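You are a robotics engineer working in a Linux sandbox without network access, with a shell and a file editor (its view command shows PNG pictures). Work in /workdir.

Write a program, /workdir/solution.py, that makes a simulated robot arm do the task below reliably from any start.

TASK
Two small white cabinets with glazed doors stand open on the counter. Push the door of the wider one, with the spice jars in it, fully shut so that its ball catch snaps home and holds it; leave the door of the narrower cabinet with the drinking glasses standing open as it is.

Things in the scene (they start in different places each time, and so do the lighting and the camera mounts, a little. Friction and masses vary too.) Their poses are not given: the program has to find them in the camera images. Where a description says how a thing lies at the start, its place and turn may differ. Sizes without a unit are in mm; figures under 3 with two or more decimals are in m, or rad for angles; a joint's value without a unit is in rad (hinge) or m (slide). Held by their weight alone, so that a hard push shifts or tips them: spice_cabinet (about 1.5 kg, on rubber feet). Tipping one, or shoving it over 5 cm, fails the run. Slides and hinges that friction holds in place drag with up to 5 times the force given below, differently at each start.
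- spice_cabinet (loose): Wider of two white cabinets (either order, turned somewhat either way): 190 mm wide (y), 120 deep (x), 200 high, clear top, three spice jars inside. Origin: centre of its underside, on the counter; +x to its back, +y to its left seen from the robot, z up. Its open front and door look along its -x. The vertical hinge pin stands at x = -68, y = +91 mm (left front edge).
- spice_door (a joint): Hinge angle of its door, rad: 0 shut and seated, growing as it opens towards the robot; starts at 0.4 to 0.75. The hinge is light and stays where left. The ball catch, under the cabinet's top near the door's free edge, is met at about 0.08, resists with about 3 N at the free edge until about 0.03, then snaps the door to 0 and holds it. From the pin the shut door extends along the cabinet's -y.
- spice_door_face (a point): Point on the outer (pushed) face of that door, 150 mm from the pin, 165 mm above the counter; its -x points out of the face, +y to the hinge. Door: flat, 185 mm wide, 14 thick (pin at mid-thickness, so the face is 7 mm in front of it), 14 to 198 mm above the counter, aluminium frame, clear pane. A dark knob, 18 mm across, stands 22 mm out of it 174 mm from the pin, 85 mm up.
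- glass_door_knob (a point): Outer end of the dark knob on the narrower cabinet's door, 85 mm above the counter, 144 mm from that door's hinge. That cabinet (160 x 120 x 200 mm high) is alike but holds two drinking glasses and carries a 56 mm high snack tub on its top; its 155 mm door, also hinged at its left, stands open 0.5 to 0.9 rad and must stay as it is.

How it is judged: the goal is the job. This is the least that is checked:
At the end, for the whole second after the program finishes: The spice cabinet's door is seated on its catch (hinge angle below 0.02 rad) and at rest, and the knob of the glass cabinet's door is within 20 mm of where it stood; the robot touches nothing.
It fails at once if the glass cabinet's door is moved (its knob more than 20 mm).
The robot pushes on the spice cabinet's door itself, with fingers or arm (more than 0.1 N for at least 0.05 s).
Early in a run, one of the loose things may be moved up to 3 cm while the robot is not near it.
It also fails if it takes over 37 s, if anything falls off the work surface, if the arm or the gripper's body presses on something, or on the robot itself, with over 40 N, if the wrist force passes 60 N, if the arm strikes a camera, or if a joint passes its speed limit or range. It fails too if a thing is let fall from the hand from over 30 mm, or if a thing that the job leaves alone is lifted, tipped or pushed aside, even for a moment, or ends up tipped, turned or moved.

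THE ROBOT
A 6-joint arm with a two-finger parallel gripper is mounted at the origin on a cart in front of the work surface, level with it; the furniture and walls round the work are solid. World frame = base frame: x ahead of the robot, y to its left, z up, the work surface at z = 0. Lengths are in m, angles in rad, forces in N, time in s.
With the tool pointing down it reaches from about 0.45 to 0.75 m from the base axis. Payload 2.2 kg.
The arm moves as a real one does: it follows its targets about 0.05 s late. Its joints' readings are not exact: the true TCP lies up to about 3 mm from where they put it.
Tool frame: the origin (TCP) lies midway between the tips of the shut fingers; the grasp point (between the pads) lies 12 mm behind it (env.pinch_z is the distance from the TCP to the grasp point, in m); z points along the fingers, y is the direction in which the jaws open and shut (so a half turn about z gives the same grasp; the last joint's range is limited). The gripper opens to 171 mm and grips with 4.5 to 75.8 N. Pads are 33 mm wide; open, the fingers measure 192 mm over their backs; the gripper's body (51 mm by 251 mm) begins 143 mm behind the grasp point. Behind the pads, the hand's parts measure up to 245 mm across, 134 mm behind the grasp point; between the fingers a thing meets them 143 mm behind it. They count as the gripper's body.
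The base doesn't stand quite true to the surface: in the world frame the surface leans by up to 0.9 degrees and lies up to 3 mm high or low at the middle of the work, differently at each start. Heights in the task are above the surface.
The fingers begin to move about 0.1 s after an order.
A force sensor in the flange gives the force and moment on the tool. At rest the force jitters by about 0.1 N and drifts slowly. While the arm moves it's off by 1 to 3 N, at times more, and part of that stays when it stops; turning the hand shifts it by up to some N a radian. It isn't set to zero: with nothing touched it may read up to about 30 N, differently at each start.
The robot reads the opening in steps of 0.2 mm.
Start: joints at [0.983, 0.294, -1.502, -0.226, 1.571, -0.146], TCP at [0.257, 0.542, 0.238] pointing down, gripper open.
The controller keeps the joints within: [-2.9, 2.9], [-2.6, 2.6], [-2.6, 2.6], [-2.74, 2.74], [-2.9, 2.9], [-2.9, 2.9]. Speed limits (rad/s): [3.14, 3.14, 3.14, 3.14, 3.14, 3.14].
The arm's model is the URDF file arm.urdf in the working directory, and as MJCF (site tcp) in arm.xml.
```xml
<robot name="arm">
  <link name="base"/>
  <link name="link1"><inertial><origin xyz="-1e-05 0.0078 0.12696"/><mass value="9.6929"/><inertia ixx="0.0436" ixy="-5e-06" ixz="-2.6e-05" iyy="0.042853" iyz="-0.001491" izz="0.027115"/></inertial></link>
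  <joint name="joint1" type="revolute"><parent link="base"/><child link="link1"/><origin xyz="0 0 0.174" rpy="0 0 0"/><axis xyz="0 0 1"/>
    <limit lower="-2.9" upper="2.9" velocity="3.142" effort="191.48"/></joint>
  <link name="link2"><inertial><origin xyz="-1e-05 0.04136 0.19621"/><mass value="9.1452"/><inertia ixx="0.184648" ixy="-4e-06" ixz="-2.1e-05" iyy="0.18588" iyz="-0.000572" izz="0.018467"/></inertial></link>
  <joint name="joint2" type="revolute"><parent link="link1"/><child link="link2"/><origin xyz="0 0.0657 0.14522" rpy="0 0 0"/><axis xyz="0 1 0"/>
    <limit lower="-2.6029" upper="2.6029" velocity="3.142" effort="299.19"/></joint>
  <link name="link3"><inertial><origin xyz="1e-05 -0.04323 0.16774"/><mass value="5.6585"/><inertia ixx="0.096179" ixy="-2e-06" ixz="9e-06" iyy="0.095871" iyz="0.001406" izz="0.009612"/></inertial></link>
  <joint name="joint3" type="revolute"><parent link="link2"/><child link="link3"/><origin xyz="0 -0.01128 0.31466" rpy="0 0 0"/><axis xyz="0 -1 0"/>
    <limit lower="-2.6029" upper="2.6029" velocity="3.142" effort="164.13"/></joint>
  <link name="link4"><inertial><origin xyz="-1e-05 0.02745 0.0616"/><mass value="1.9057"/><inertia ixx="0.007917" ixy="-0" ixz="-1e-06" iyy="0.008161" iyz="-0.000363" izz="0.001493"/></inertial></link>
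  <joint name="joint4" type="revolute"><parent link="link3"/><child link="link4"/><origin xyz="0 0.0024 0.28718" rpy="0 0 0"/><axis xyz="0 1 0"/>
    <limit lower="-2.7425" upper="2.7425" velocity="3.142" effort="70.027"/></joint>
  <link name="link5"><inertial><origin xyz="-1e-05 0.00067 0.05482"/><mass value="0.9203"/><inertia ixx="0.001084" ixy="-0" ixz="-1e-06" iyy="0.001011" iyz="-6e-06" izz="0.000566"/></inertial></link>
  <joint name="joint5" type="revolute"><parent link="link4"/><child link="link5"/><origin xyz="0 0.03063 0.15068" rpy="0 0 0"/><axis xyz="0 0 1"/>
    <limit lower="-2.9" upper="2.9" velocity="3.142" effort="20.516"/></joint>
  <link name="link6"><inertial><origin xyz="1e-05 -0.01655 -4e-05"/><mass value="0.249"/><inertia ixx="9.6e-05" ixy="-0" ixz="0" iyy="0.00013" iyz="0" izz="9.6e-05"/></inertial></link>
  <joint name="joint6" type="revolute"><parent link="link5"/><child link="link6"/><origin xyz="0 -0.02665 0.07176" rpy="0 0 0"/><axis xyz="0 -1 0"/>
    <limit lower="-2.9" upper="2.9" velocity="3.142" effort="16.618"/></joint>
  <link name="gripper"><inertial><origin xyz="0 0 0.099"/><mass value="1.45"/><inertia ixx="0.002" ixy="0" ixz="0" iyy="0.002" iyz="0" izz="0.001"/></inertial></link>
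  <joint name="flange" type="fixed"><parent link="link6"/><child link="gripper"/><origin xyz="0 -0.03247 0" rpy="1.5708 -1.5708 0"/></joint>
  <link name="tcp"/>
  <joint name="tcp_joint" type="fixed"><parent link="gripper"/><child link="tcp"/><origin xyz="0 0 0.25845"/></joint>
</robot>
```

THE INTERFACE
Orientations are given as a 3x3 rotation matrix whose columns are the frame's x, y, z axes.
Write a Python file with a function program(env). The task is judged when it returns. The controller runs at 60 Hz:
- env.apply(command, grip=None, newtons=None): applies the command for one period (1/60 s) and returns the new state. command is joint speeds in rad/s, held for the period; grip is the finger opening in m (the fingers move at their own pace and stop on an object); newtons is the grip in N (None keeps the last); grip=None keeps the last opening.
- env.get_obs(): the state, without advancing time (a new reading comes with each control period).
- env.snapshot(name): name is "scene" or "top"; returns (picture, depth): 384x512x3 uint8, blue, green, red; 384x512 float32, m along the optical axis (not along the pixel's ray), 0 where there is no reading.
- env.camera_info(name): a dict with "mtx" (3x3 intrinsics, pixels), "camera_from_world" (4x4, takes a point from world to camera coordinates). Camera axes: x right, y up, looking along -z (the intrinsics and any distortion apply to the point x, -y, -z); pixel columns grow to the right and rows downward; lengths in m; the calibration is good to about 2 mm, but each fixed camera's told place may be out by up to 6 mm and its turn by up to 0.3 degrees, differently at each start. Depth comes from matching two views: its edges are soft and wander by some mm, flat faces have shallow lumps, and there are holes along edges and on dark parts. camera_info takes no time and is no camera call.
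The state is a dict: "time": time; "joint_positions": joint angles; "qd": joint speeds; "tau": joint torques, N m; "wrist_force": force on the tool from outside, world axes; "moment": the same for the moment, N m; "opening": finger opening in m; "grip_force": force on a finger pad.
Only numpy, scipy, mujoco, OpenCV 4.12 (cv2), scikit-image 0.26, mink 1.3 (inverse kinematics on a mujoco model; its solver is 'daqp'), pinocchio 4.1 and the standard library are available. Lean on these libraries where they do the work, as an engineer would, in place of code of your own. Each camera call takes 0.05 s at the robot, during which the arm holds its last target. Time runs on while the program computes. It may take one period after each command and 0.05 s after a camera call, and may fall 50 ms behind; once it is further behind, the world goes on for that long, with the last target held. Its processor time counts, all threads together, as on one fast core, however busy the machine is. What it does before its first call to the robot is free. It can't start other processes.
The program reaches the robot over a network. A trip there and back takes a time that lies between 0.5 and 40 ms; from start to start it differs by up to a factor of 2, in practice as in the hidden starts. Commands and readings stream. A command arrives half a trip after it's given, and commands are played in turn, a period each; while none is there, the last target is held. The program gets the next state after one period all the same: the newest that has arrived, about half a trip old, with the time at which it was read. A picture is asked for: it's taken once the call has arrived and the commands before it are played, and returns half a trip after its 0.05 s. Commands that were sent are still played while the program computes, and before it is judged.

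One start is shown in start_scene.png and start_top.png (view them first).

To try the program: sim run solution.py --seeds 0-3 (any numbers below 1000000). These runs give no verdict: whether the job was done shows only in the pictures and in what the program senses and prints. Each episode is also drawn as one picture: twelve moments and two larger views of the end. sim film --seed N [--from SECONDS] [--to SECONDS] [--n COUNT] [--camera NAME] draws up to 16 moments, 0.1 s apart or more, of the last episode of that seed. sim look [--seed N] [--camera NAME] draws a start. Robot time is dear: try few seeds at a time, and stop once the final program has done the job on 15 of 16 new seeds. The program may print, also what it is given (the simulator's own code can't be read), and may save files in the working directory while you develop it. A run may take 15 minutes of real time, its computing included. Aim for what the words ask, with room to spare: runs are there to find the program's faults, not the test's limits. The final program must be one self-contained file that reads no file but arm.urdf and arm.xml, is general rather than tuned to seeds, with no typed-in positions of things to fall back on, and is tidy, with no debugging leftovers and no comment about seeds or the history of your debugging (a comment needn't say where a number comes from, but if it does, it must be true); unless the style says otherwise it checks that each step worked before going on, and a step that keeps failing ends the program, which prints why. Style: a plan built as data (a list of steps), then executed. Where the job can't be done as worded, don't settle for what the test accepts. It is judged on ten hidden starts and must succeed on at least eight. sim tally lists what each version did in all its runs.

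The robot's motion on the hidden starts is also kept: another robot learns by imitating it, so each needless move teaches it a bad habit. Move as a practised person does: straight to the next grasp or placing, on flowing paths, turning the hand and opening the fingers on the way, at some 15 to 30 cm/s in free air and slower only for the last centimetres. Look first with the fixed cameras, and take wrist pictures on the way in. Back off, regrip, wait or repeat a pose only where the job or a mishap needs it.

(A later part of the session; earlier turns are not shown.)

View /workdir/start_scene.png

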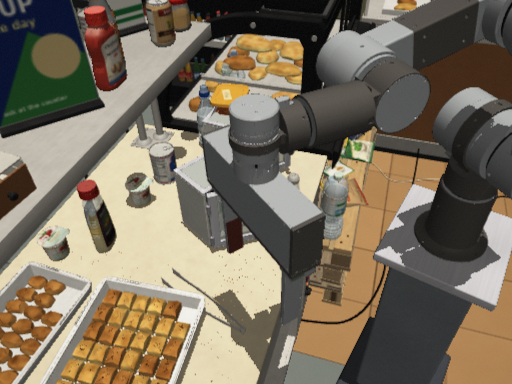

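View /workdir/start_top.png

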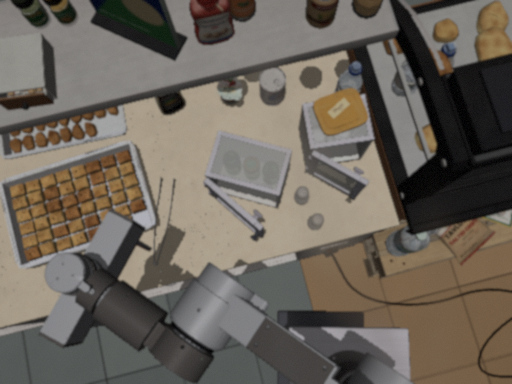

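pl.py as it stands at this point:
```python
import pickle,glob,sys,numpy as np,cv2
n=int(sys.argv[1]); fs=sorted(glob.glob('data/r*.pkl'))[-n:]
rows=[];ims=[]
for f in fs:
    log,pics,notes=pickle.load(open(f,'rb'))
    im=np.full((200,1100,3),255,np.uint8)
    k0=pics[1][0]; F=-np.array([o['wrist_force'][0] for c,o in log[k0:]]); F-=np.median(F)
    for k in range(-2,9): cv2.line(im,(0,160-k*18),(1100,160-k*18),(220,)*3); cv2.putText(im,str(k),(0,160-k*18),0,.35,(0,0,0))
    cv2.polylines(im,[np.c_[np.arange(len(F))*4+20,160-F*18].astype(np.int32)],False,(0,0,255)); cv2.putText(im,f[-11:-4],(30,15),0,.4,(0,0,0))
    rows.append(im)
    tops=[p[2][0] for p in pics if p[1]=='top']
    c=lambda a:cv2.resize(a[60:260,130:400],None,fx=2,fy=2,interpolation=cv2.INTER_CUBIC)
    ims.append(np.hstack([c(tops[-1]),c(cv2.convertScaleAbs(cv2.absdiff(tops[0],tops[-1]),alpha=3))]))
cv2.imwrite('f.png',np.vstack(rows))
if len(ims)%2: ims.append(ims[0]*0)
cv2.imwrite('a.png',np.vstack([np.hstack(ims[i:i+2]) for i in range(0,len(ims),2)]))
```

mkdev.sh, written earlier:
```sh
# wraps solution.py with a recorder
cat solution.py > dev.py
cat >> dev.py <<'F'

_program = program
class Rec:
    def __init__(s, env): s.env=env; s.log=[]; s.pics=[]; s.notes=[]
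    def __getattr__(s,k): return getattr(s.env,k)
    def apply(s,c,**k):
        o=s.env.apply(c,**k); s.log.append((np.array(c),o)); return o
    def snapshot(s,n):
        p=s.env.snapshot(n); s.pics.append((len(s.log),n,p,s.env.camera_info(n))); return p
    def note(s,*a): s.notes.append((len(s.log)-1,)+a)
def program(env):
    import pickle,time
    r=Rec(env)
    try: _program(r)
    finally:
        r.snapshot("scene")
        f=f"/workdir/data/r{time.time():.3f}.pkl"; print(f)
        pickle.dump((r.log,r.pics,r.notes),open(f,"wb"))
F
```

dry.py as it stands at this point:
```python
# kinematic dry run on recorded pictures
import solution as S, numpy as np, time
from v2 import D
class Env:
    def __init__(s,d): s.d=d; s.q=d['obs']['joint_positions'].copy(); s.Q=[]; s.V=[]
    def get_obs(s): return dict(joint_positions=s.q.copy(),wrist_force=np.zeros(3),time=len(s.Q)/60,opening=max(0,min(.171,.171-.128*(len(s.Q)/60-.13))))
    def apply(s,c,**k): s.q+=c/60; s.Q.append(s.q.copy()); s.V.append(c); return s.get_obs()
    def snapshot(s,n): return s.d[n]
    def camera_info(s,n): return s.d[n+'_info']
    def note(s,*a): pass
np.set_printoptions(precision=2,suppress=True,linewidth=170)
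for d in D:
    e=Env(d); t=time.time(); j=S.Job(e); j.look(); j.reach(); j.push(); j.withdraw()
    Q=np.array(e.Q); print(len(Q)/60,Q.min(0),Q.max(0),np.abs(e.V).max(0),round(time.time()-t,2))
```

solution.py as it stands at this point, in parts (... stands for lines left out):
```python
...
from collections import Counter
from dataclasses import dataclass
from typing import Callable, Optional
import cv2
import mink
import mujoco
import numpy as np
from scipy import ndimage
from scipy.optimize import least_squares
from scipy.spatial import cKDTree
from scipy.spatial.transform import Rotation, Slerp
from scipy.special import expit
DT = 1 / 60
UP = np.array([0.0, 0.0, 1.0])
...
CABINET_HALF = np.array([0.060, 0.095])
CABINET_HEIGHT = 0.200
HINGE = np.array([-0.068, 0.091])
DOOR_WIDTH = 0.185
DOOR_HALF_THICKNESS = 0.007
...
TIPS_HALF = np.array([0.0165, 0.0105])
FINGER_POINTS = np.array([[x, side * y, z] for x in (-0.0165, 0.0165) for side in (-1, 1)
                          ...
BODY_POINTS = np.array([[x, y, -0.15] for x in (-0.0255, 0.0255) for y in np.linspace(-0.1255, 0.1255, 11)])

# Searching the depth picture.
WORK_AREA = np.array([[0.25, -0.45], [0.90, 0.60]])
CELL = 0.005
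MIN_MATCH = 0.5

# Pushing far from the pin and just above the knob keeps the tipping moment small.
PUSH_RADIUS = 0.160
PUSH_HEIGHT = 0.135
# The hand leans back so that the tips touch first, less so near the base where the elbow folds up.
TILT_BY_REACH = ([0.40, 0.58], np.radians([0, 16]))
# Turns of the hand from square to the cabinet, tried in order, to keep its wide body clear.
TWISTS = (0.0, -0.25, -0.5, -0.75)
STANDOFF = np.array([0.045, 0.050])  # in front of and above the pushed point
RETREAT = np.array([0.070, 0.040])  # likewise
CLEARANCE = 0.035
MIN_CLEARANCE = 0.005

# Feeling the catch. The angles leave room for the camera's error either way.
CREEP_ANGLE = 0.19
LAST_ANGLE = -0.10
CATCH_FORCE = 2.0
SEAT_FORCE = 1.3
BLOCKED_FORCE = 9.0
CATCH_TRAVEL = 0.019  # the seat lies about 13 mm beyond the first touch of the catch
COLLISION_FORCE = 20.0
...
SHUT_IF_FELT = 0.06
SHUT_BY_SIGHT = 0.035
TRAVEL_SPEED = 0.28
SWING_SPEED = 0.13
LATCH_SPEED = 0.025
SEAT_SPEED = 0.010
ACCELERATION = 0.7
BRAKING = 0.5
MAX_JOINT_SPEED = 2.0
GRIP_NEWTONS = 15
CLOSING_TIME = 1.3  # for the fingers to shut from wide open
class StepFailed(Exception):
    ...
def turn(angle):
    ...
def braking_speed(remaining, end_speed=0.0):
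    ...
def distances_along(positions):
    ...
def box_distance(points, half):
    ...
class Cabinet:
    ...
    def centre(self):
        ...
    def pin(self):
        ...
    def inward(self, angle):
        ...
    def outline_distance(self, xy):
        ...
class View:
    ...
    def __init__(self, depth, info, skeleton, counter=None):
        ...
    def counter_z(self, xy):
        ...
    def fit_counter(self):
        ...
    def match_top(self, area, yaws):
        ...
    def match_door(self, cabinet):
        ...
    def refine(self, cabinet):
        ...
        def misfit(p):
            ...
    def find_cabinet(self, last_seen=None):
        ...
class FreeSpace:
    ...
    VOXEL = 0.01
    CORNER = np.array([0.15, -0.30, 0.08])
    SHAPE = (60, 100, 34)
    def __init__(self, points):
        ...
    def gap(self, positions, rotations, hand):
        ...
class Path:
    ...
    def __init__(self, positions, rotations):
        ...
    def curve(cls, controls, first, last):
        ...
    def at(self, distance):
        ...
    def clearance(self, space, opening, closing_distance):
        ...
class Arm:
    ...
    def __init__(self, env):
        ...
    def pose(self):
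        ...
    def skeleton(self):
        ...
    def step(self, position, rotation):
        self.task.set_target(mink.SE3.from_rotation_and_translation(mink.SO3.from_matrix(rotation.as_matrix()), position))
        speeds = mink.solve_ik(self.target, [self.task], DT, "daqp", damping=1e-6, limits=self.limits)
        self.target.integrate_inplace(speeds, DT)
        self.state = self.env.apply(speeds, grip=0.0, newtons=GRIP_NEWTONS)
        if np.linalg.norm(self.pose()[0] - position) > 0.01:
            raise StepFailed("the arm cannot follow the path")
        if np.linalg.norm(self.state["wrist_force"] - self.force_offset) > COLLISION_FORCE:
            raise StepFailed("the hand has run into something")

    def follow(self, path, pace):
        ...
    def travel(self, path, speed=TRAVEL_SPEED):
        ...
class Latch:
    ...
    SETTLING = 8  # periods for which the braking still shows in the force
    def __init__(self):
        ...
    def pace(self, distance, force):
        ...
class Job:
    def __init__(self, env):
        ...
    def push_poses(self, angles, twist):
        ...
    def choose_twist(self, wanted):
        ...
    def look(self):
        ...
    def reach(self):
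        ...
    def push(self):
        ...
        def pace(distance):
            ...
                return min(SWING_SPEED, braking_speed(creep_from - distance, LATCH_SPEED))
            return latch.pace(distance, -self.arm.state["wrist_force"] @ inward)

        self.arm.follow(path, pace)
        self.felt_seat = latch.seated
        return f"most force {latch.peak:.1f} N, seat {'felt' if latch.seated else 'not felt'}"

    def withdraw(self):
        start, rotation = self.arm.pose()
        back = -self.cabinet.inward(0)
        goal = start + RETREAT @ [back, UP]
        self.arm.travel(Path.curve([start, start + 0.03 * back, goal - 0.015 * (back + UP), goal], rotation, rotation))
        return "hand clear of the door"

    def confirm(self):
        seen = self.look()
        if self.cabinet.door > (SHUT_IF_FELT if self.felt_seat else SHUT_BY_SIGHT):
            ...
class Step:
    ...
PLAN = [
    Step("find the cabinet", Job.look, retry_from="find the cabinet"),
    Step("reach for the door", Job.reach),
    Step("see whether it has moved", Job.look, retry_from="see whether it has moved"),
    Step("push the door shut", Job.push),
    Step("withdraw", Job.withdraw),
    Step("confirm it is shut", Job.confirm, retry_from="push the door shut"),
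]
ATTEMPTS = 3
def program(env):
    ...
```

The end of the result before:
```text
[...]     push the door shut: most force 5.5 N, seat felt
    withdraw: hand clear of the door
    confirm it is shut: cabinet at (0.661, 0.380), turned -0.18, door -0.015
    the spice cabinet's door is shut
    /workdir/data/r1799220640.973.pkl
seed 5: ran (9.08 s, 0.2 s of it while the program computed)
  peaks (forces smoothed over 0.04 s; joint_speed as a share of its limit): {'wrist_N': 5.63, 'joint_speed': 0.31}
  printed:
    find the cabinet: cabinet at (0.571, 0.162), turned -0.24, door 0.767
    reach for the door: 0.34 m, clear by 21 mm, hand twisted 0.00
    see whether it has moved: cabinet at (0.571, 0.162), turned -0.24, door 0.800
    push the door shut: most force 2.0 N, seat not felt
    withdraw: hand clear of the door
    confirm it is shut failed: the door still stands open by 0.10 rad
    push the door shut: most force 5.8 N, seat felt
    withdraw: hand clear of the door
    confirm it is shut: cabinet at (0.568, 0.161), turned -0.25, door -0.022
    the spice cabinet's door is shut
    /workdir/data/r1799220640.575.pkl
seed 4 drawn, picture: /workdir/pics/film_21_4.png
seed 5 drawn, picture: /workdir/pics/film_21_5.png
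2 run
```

```bash
cd /workdir; python - <<'E'
s=open('solution.py').read()
def rep(a,b):
    global s
    assert a in s,a
    s=s.replace(a,b)
rep("# Pushing far from the pin and just above the knob keeps the tipping moment small.","# Pushing low and far from the pin keeps the tipping moment small; the tips still clear the knob.")
rep('''        self.task.set_target(mink.SE3.from_rotation_and_translation(mink.SO3.from_matrix(rotation.as_matrix()), position))
''','''        orientation = mink.SO3.from_matrix(rotation.as_matrix())
        self.task.set_target(mink.SE3.from_rotation_and_translation(orientation, position))
''')
open('solution.py','w').write(s)
E
sim run solution.py --seeds 100-107 | grep -v -e withdraw -e printed
```

```text
seed 100: ran (6.42 s, 0.16 s of it while the program computed)
  peaks (forces smoothed over 0.04 s; joint_speed as a share of its limit): {'wrist_N': 4.79, 'joint_speed': 0.27}
    find the cabinet: cabinet at (0.596, 0.323), turned -0.27, door 0.488
    reach for the door: 0.23 m, clear by 45 mm, hand twisted 0.00
    see whether it has moved: cabinet at (0.596, 0.324), turned -0.25, door 0.490
    push the door shut: most force 5.0 N, seat felt
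    confirm it is shut: cabinet at (0.593, 0.326), turned -0.28, door -0.033
    the spice cabinet's door is shut
seed 101: ran (6.95 s, 0.15 s of it while the program computed)
  peaks (forces smoothed over 0.04 s; joint_speed as a share of its limit): {'wrist_N': 5.91, 'joint_speed': 0.32}
    find the cabinet: cabinet at (0.600, 0.146), turned 0.00, door 0.496
    reach for the door: 0.44 m, clear by 45 mm, hand twisted 0.00
    see whether it has moved: cabinet at (0.600, 0.147), turned -0.01, door 0.508
    push the door shut: most force 5.6 N, seat felt
    confirm it is shut: cabinet at (0.598, 0.149), turned -0.02, door -0.022
    the spice cabinet's door is shut
seed 102: ran (6.25 s, 0.15 s of it while the program computed)
  peaks (forces smoothed over 0.04 s; joint_speed as a share of its limit): {'wrist_N': 5.48, 'joint_speed': 0.27}
    find the cabinet: cabinet at (0.547, 0.293), turned -0.10, door 0.479
    reach for the door: 0.27 m, clear by 47 mm, hand twisted 0.00
    see whether it has moved: cabinet at (0.549, 0.294), turned -0.10, door 0.483
    push the door shut: most force 5.0 N, seat felt
    confirm it is shut: cabinet at (0.546, 0.293), turned -0.11, door -0.022
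    the spice cabinet's door is shut
seed 103: ran (7.22 s, 0.16 s of it while the program computed)
  peaks (forces smoothed over 0.04 s; joint_speed as a share of its limit): {'wrist_N': 5.95, 'joint_speed': 0.3}
    find the cabinet: cabinet at (0.639, 0.095), turned -0.08, door 0.569
    reach for the door: 0.47 m, clear by 47 mm, hand twisted 0.00
    see whether it has moved: cabinet at (0.638, 0.095), turned -0.08, door 0.574
    push the door shut: most force 5.0 N, seat felt
    confirm it is shut: cabinet at (0.635, 0.094), turned -0.10, door -0.025
    the spice cabinet's door is shut
seed 104: ran (7.24 s, 0.14 s of it while the program computed)
  peaks (forces smoothed over 0.04 s; joint_speed as a share of its limit): {'wrist_N': 5.21, 'joint_speed': 0.23}
    find the cabinet: cabinet at (0.627, 0.348), turned -0.03, door 0.694
    reach for the door: 0.23 m, clear by 46 mm, hand twisted 0.00
    see whether it has moved: cabinet at (0.627, 0.347), turned -0.04, door 0.691
    push the door shut: most force 4.7 N, seat felt
    confirm it is shut: cabinet at (0.624, 0.348), turned -0.05, door -0.023
    the spice cabinet's door is shut
seed 105: ran (6.37 s, 0.15 s of it while the program computed)
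  peaks (forces smoothed over 0.04 s; joint_speed as a share of its limit): {'wrist_N': 5.83, 'joint_speed': 0.21}
    find the cabinet: cabinet at (0.662, 0.400), turned -0.02, door 0.510
    reach for the door: 0.25 m, clear by 45 mm, hand twisted 0.00
    see whether it has moved: cabinet at (0.663, 0.400), turned -0.01, door 0.522
    push the door shut: most force 5.3 N, seat felt
    confirm it is shut: cabinet at (0.660, 0.400), turned -0.05, door -0.015
    the spice cabinet's door is shut
seed 106: ran (7.43 s, 0.13 s of it while the program computed)
  peaks (forces smoothed over 0.04 s; joint_speed as a share of its limit): {'wrist_N': 5.41, 'joint_speed': 0.47}
    find the cabinet: cabinet at (0.637, 0.083), turned 0.16, door 0.436
    reach for the door: 0.55 m, clear by 47 mm, hand twisted -0.75
    see whether it has moved: cabinet at (0.636, 0.084), turned 0.15, door 0.486
    push the door shut: most force 5.1 N, seat felt
    confirm it is shut: cabinet at (0.635, 0.081), turned 0.16, door -0.021
    the spice cabinet's door is shut
seed 107: ran (6.96 s, 0.16 s of it while the program computed)
  peaks (forces smoothed over 0.04 s; joint_speed as a share of its limit): {'wrist_N': 4.53, 'joint_speed': 0.29}
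    find the cabinet: cabinet at (0.562, 0.331), turned 0.18, door 0.697
    reach for the door: 0.26 m, clear by 47 mm, hand twisted 0.00
    see whether it has moved: cabinet at (0.562, 0.332), turned 0.17, door 0.681
    push the door shut: most force 4.2 N, seat felt
    confirm it is shut: cabinet at (0.559, 0.332), turned 0.16, door -0.026
    the spice cabinet's door is shut
seed 100 drawn, picture: /workdir/pics/film_29_100.png
seed 101 drawn, picture: /workdir/pics/film_29_101.png
seed 102 drawn, picture: /workdir/pics/film_29_102.png
seed 103 drawn, picture: /workdir/pics/film_29_103.png
seed 104 drawn, picture: /workdir/pics/film_29_104.png
seed 105 drawn, picture: /workdir/pics/film_29_105.png
seed 106 drawn, picture: /workdir/pics/film_29_106.png
seed 107 drawn, picture: /workdir/pics/film_29_107.png
8 run
```

View /workdir/pics/film_29_106.png

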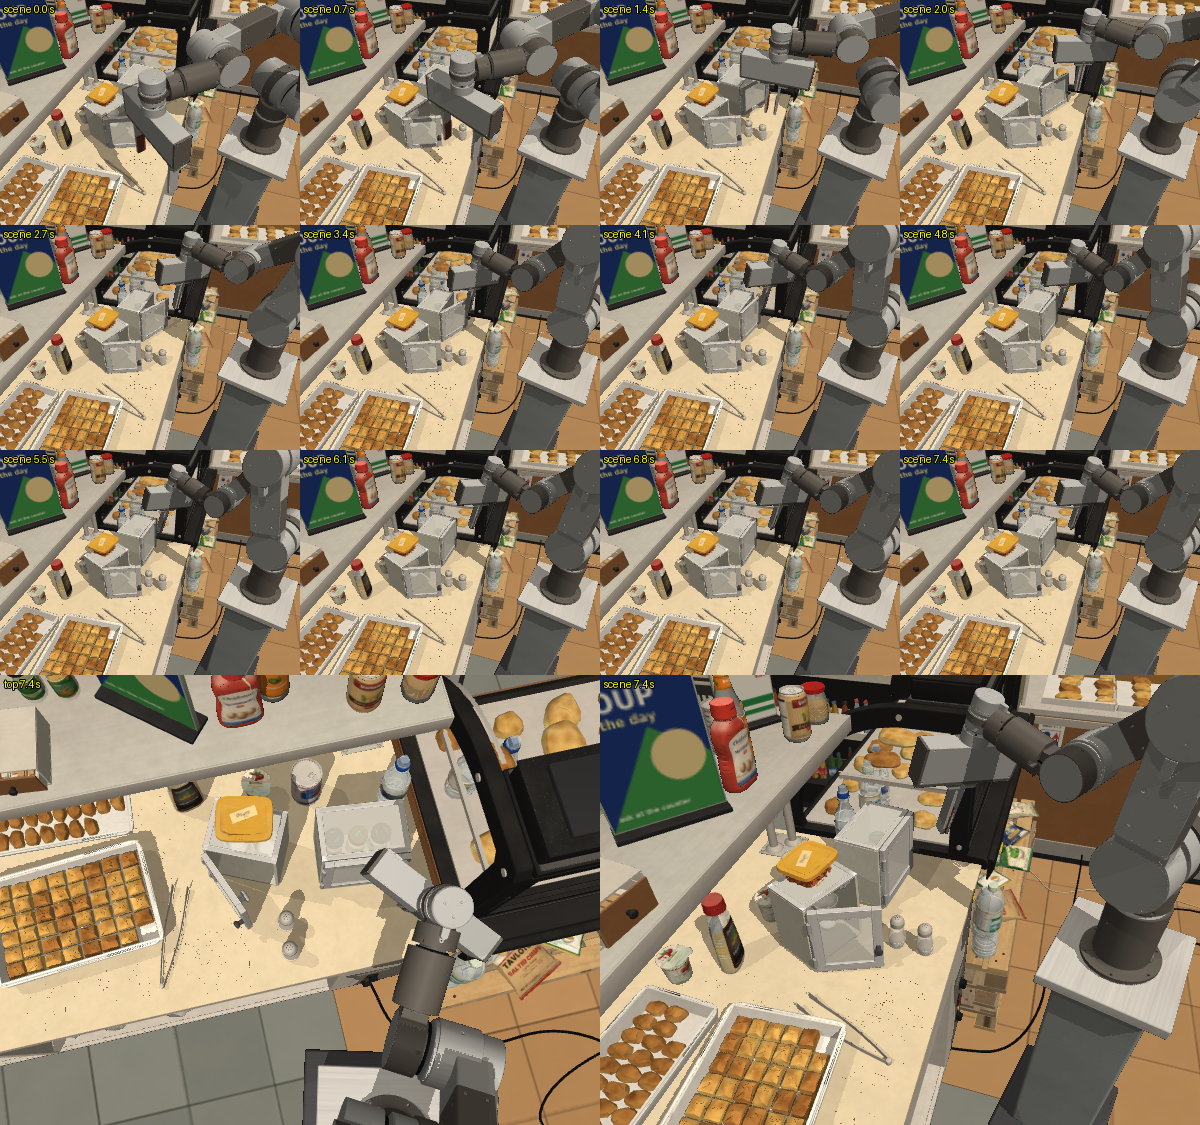

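```bash
cd /workdir; sim run solution.py --seeds 108-115 | grep -v -e withdraw -e printed -e drawn; sim tally; sim film --seed 108 --camera top --n 2; sim look --seed 108 --camera top
```

```text
seed 108: ran (6.7 s, 0.17 s of it while the program computed)
  peaks (forces smoothed over 0.04 s; joint_speed as a share of its limit): {'wrist_N': 5.95, 'joint_speed': 0.29}
    find the cabinet: cabinet at (0.624, 0.276), turned -0.36, door 0.623
    reach for the door: 0.25 m, clear by 45 mm, hand twisted 0.00
    see whether it has moved: cabinet at (0.624, 0.275), turned -0.36, door 0.630
    push the door shut: most force 5.0 N, seat felt
    confirm it is shut: cabinet at (0.621, 0.276), turned -0.36, door -0.022
    the spice cabinet's door is shut
seed 109: ran (7.71 s, 0.16 s of it while the program computed)
  peaks (forces smoothed over 0.04 s; joint_speed as a share of its limit): {'wrist_N': 6.58, 'joint_speed': 0.28}
    find the cabinet: cabinet at (0.656, 0.135), turned 0.23, door 0.771
    reach for the door: 0.47 m, clear by 46 mm, hand twisted 0.00
    see whether it has moved: cabinet at (0.656, 0.135), turned 0.22, door 0.761
    push the door shut: most force 4.5 N, seat felt
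    confirm it is shut: cabinet at (0.653, 0.133), turned 0.20, door -0.034
    the spice cabinet's door is shut
seed 110: ran (7.74 s, 0.11 s of it while the program computed)
  peaks (forces smoothed over 0.04 s; joint_speed as a share of its limit): {'wrist_N': 6.7, 'joint_speed': 0.3}
    find the cabinet: cabinet at (0.621, 0.143), turned 0.01, door 0.582
    reach for the door: 0.44 m, clear by 46 mm, hand twisted 0.00
    see whether it has moved: cabinet at (0.621, 0.142), turned 0.02, door 0.589
    push the door shut: most force 4.0 N, seat felt
    confirm it is shut: cabinet at (0.618, 0.141), turned 0.01, door -0.002
    the spice cabinet's door is shut
seed 111: ran (6.65 s, 0.17 s of it while the program computed)
  peaks (forces smoothed over 0.04 s; joint_speed as a share of its limit): {'wrist_N': 6.56, 'joint_speed': 0.26}
    find the cabinet: cabinet at (0.569, 0.251), turned -0.24, door 0.464
    reach for the door: 0.29 m, clear by 46 mm, hand twisted 0.00
    see whether it has moved: cabinet at (0.570, 0.251), turned -0.23, door 0.480
    push the door shut: most force 4.8 N, seat felt
    confirm it is shut: cabinet at (0.568, 0.252), turned -0.26, door -0.018
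    the spice cabinet's door is shut
seed 112: ran (6.83 s, 0.13 s of it while the program computed)
  peaks (forces smoothed over 0.04 s; joint_speed as a share of its limit): {'wrist_N': 5.83, 'joint_speed': 0.29}
    find the cabinet: cabinet at (0.628, 0.404), turned -0.20, door 0.651
    reach for the door: 0.19 m, clear by 47 mm, hand twisted 0.00
    see whether it has moved: cabinet at (0.628, 0.404), turned -0.18, door 0.665
    push the door shut: most force 5.1 N, seat felt
    confirm it is shut: cabinet at (0.626, 0.407), turned -0.20, door -0.025
    the spice cabinet's door is shut
seed 113: ran (6.35 s, 0.15 s of it while the program computed)
  peaks (forces smoothed over 0.04 s; joint_speed as a share of its limit): {'wrist_N': 4.97, 'joint_speed': 0.26}
    find the cabinet: cabinet at (0.647, 0.280), turned 0.02, door 0.672
    reach for the door: 0.31 m, clear by 47 mm, hand twisted -0.25
    see whether it has moved: cabinet at (0.648, 0.278), turned 0.01, door 0.679
    push the door shut: most force 5.0 N, seat felt
    confirm it is shut: cabinet at (0.645, 0.278), turned -0.01, door -0.007
    the spice cabinet's door is shut
seed 114: ran (7.7 s, 0.17 s of it while the program computed)
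  peaks (forces smoothed over 0.04 s; joint_speed as a share of its limit): {'wrist_N': 4.98, 'joint_speed': 0.3}
    find the cabinet: cabinet at (0.541, 0.131), turned 0.50, door 0.447
    reach for the door: 0.55 m, clear by 46 mm, hand twisted -0.75
    see whether it has moved: cabinet at (0.542, 0.131), turned 0.50, door 0.469
    push the door shut: most force 5.1 N, seat felt
    confirm it is shut: cabinet at (0.541, 0.130), turned 0.50, door -0.014
    the spice cabinet's door is shut
seed 115: ran (7.49 s, 0.16 s of it while the program computed)
  peaks (forces smoothed over 0.04 s; joint_speed as a share of its limit): {'wrist_N': 5.07, 'joint_speed': 0.3}
    find the cabinet: cabinet at (0.605, 0.124), turned 0.32, door 0.575
    reach for the door: 0.52 m, clear by 47 mm, hand twisted -0.75
    see whether it has moved: cabinet at (0.605, 0.123), turned 0.30, door 0.530
    push the door shut: most force 4.8 N, seat felt
    confirm it is shut: cabinet at (0.602, 0.122), turned 0.29, door -0.035
    the spice cabinet's door is shut
8 run
version 1, grab.py: 2 runs, on seeds 0-1; peak wrist force 0 N, highest fall 0 mm, largest shift of a thing to be left alone 3 mm
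version 2, grab.py: 10 runs, on seeds 2-11; peak wrist force 0 N, highest fall 0 mm, largest shift of a thing to be left alone 3 mm
version 3, dev.py: 3 runs, on seeds 0-2; peak wrist force 11 N, highest fall 0 mm, largest shift of a thing to be left alone 3 mm
version 4, dev.py: 4 runs, on seeds 0-3; peak wrist force 5 N, highest fall 0 mm, largest shift of a thing to be left alone 3 mm
version 5, fault.py: 2 runs, on seeds 4-5; peak wrist force 6 N, highest fall 0 mm, largest shift of a thing to be left alone 3 mm
version 6, solution.py as it stands: 16 runs, on seeds 100-115; peak wrist force 7 N, highest fall 0 mm, largest shift of a thing to be left alone 3 mm
picture: /workdir/pics/part_0_108.png
picture: /workdir/pics/look_1.png
```

```bash
cd /workdir; for s in $(seq 100 115); do sim film --seed $s --camera top --n 2 | awk '{print $2}'; done > films.txt; python - <<'E'
import cv2,numpy as np
ims=[cv2.imread(l.strip()) for l in open('films.txt')]; print(ims[0].shape)
out=[]
for im in ims:
    h,w=im.shape[:2]; n=max(2,round(w/(h*4/3))); tw=w//n
    c=lambda k:cv2.resize(im[int(h*.15):int(h*.68),k*tw+int(tw*.25):k*tw+int(tw*.8)],(250,180),interpolation=cv2.INTER_CUBIC)
    out.append(np.hstack([c(0),c(1)]))
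cv2.imwrite('a.png',np.vstack([np.hstack(out[i:i+4]) for i in range(0,16,4)]))
E
cat > t6.py <<'E'
exec(open('dry.py').read().split('for d in D')[0])
e=Env(D[0]); j=S.Job(e); j.look(); P=j.view.points; j.space=S.FreeSpace(P[(P[:,1]<-0.06)])
for x,y,yaw in [(.637,.083,.16),(.541,.131,.5),(.605,.124,.32),(.60,.08,.35),(.58,.09,.5),(.64,.10,.5),(.60,.06,.5)]:
    j.cabinet=S.Cabinet(x,y,yaw,.7); a=np.linspace(.7,-.05,12)
    print(x,y,yaw,[round(j.space.gap(*j.push_poses(a,t),S.BODY_POINTS)*1000) for t in (0,-.25,-.5,-.75,-1,-1.25)])
E
python t6.py
```

View /workdir/a.png

```text
(450, 1200, 3)
0.637 0.083 0.16 [0, 0, 7, 19, 48, 75]
0.541 0.131 0.5 [29, 30, 28, 34, 59, 88]
0.605 0.124 0.32 [23, 25, 26, 36, 57, 87]
0.6 0.08 0.35 [0, 0, 0, 0, 22, 49]
0.58 0.09 0.5 [0, 0, 0, 0, 6, 35]
0.64 0.1 0.5 [0, 0, 0, 0, 0, 8]
0.6 0.06 0.5 [0, 0, 0, 0, 0, 2]
```

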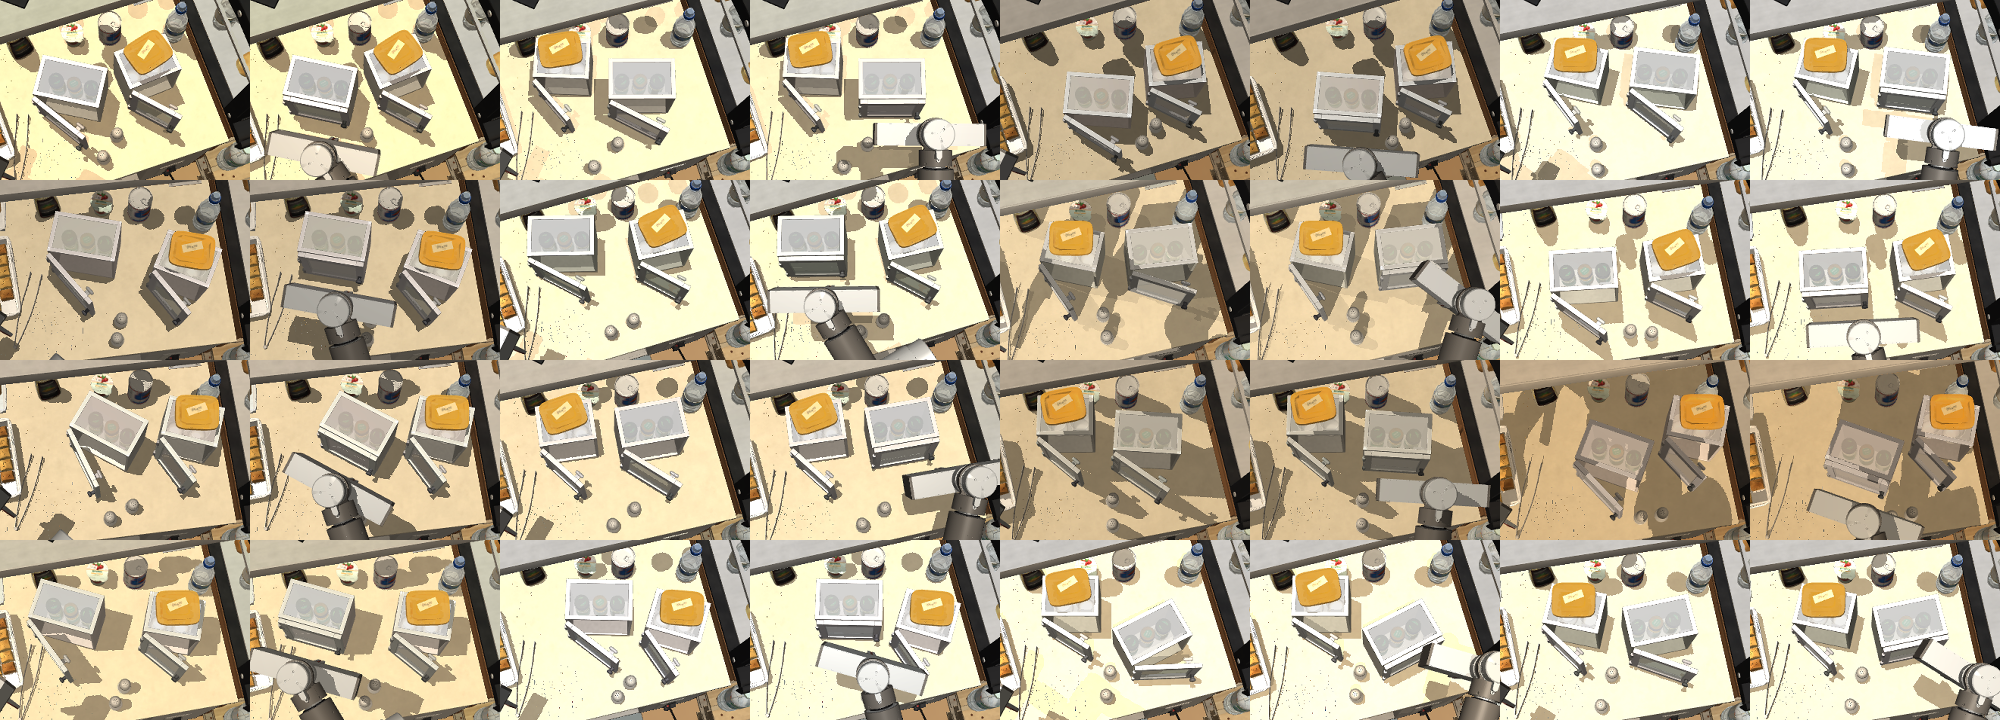

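```bash
cd /workdir; python - <<'E'
s=open('solution.py').read()
def rep(a,b):
    global s
    assert a in s,a
    s=s.replace(a,b)
rep("TWISTS = (0.0, -0.25, -0.5, -0.75)","TWISTS = (0.0, -0.25, -0.5, -0.75, -1.0, -1.25)")
rep('''    def withdraw(self):
        start, rotation = self.arm.pose()
        back = -self.cabinet.inward(0)
''','''    def withdraw(self):
        """Back off along the chord of the door's arc, where the hand has just had room."""
        start, rotation = self.arm.pose()
        back = -self.cabinet.inward(RETREAT[0] / PUSH_RADIUS / 2)
''')
open('solution.py','w').write(s)
E
sh mkdev.sh; cp dev.py fault.py; cat >> fault.py <<'E'
TWISTS=(-1.25,)
_mt=View.match_top
def mt(s,*a):
    r=_mt(s,*a); print("  match",round(r[1],2)); return r
View.match_top=mt
E
sim run fault.py --seeds 114-115 | grep -v drawn;  sim run fault.py --seeds 106 | grep -v drawn; python pl.py 3
```

View /workdir/f.png

View /workdir/a.png

```text
seed 114: ran (7.78 s, 0.15 s of it while the program computed)
  peaks (forces smoothed over 0.04 s; joint_speed as a share of its limit): {'wrist_N': 4.81, 'joint_speed': 0.47}
  printed:
      match 0.87
    find the cabinet: cabinet at (0.541, 0.131), turned 0.50, door 0.447
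    reach for the door: 0.55 m, clear by 45 mm, hand twisted -1.25
      match 0.85
    see whether it has moved: cabinet at (0.542, 0.131), turned 0.49, door 0.471
    push the door shut: most force 4.9 N, seat felt
    withdraw: hand clear of the door
      match 0.79
    confirm it is shut: cabinet at (0.541, 0.130), turned 0.51, door -0.019
    the spice cabinet's door is shut
    /workdir/data/r1799220817.921.pkl
seed 115: ran (7.69 s, 0.14 s of it while the program computed)
  peaks (forces smoothed over 0.04 s; joint_speed as a share of its limit): {'wrist_N': 4.88, 'joint_speed': 0.44}
  printed:
      match 0.91
    find the cabinet: cabinet at (0.605, 0.124), turned 0.32, door 0.575
    reach for the door: 0.52 m, clear by 49 mm, hand twisted -1.25
      match 0.89
    see whether it has moved: cabinet at (0.604, 0.124), turned 0.30, door 0.516
    push the door shut: most force 4.6 N, seat felt
    withdraw: hand clear of the door
      match 0.78
    confirm it is shut: cabinet at (0.603, 0.123), turned 0.31, door -0.017
    the spice cabinet's door is shut
    /workdir/data/r1799220817.509.pkl
2 run
seed 106: ran (7.51 s, 0.09 s of it while the program computed)
  peaks (forces smoothed over 0.04 s; joint_speed as a share of its limit): {'wrist_N': 5.13, 'joint_speed': 0.39}
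  printed:
      match 0.9
    find the cabinet: cabinet at (0.637, 0.083), turned 0.16, door 0.436
    reach for the door: 0.55 m, clear by 48 mm, hand twisted -1.25
      match 0.77
    see whether it has moved: cabinet at (0.637, 0.082), turned 0.14, door 0.437
    push the door shut: most force 4.7 N, seat felt
    withdraw: hand clear of the door
      match 0.74
    confirm it is shut: cabinet at (0.636, 0.079), turned 0.15, door 0.000
    the spice cabinet's door is shut
    /workdir/data/r1799220833.481.pkl
1 run
```

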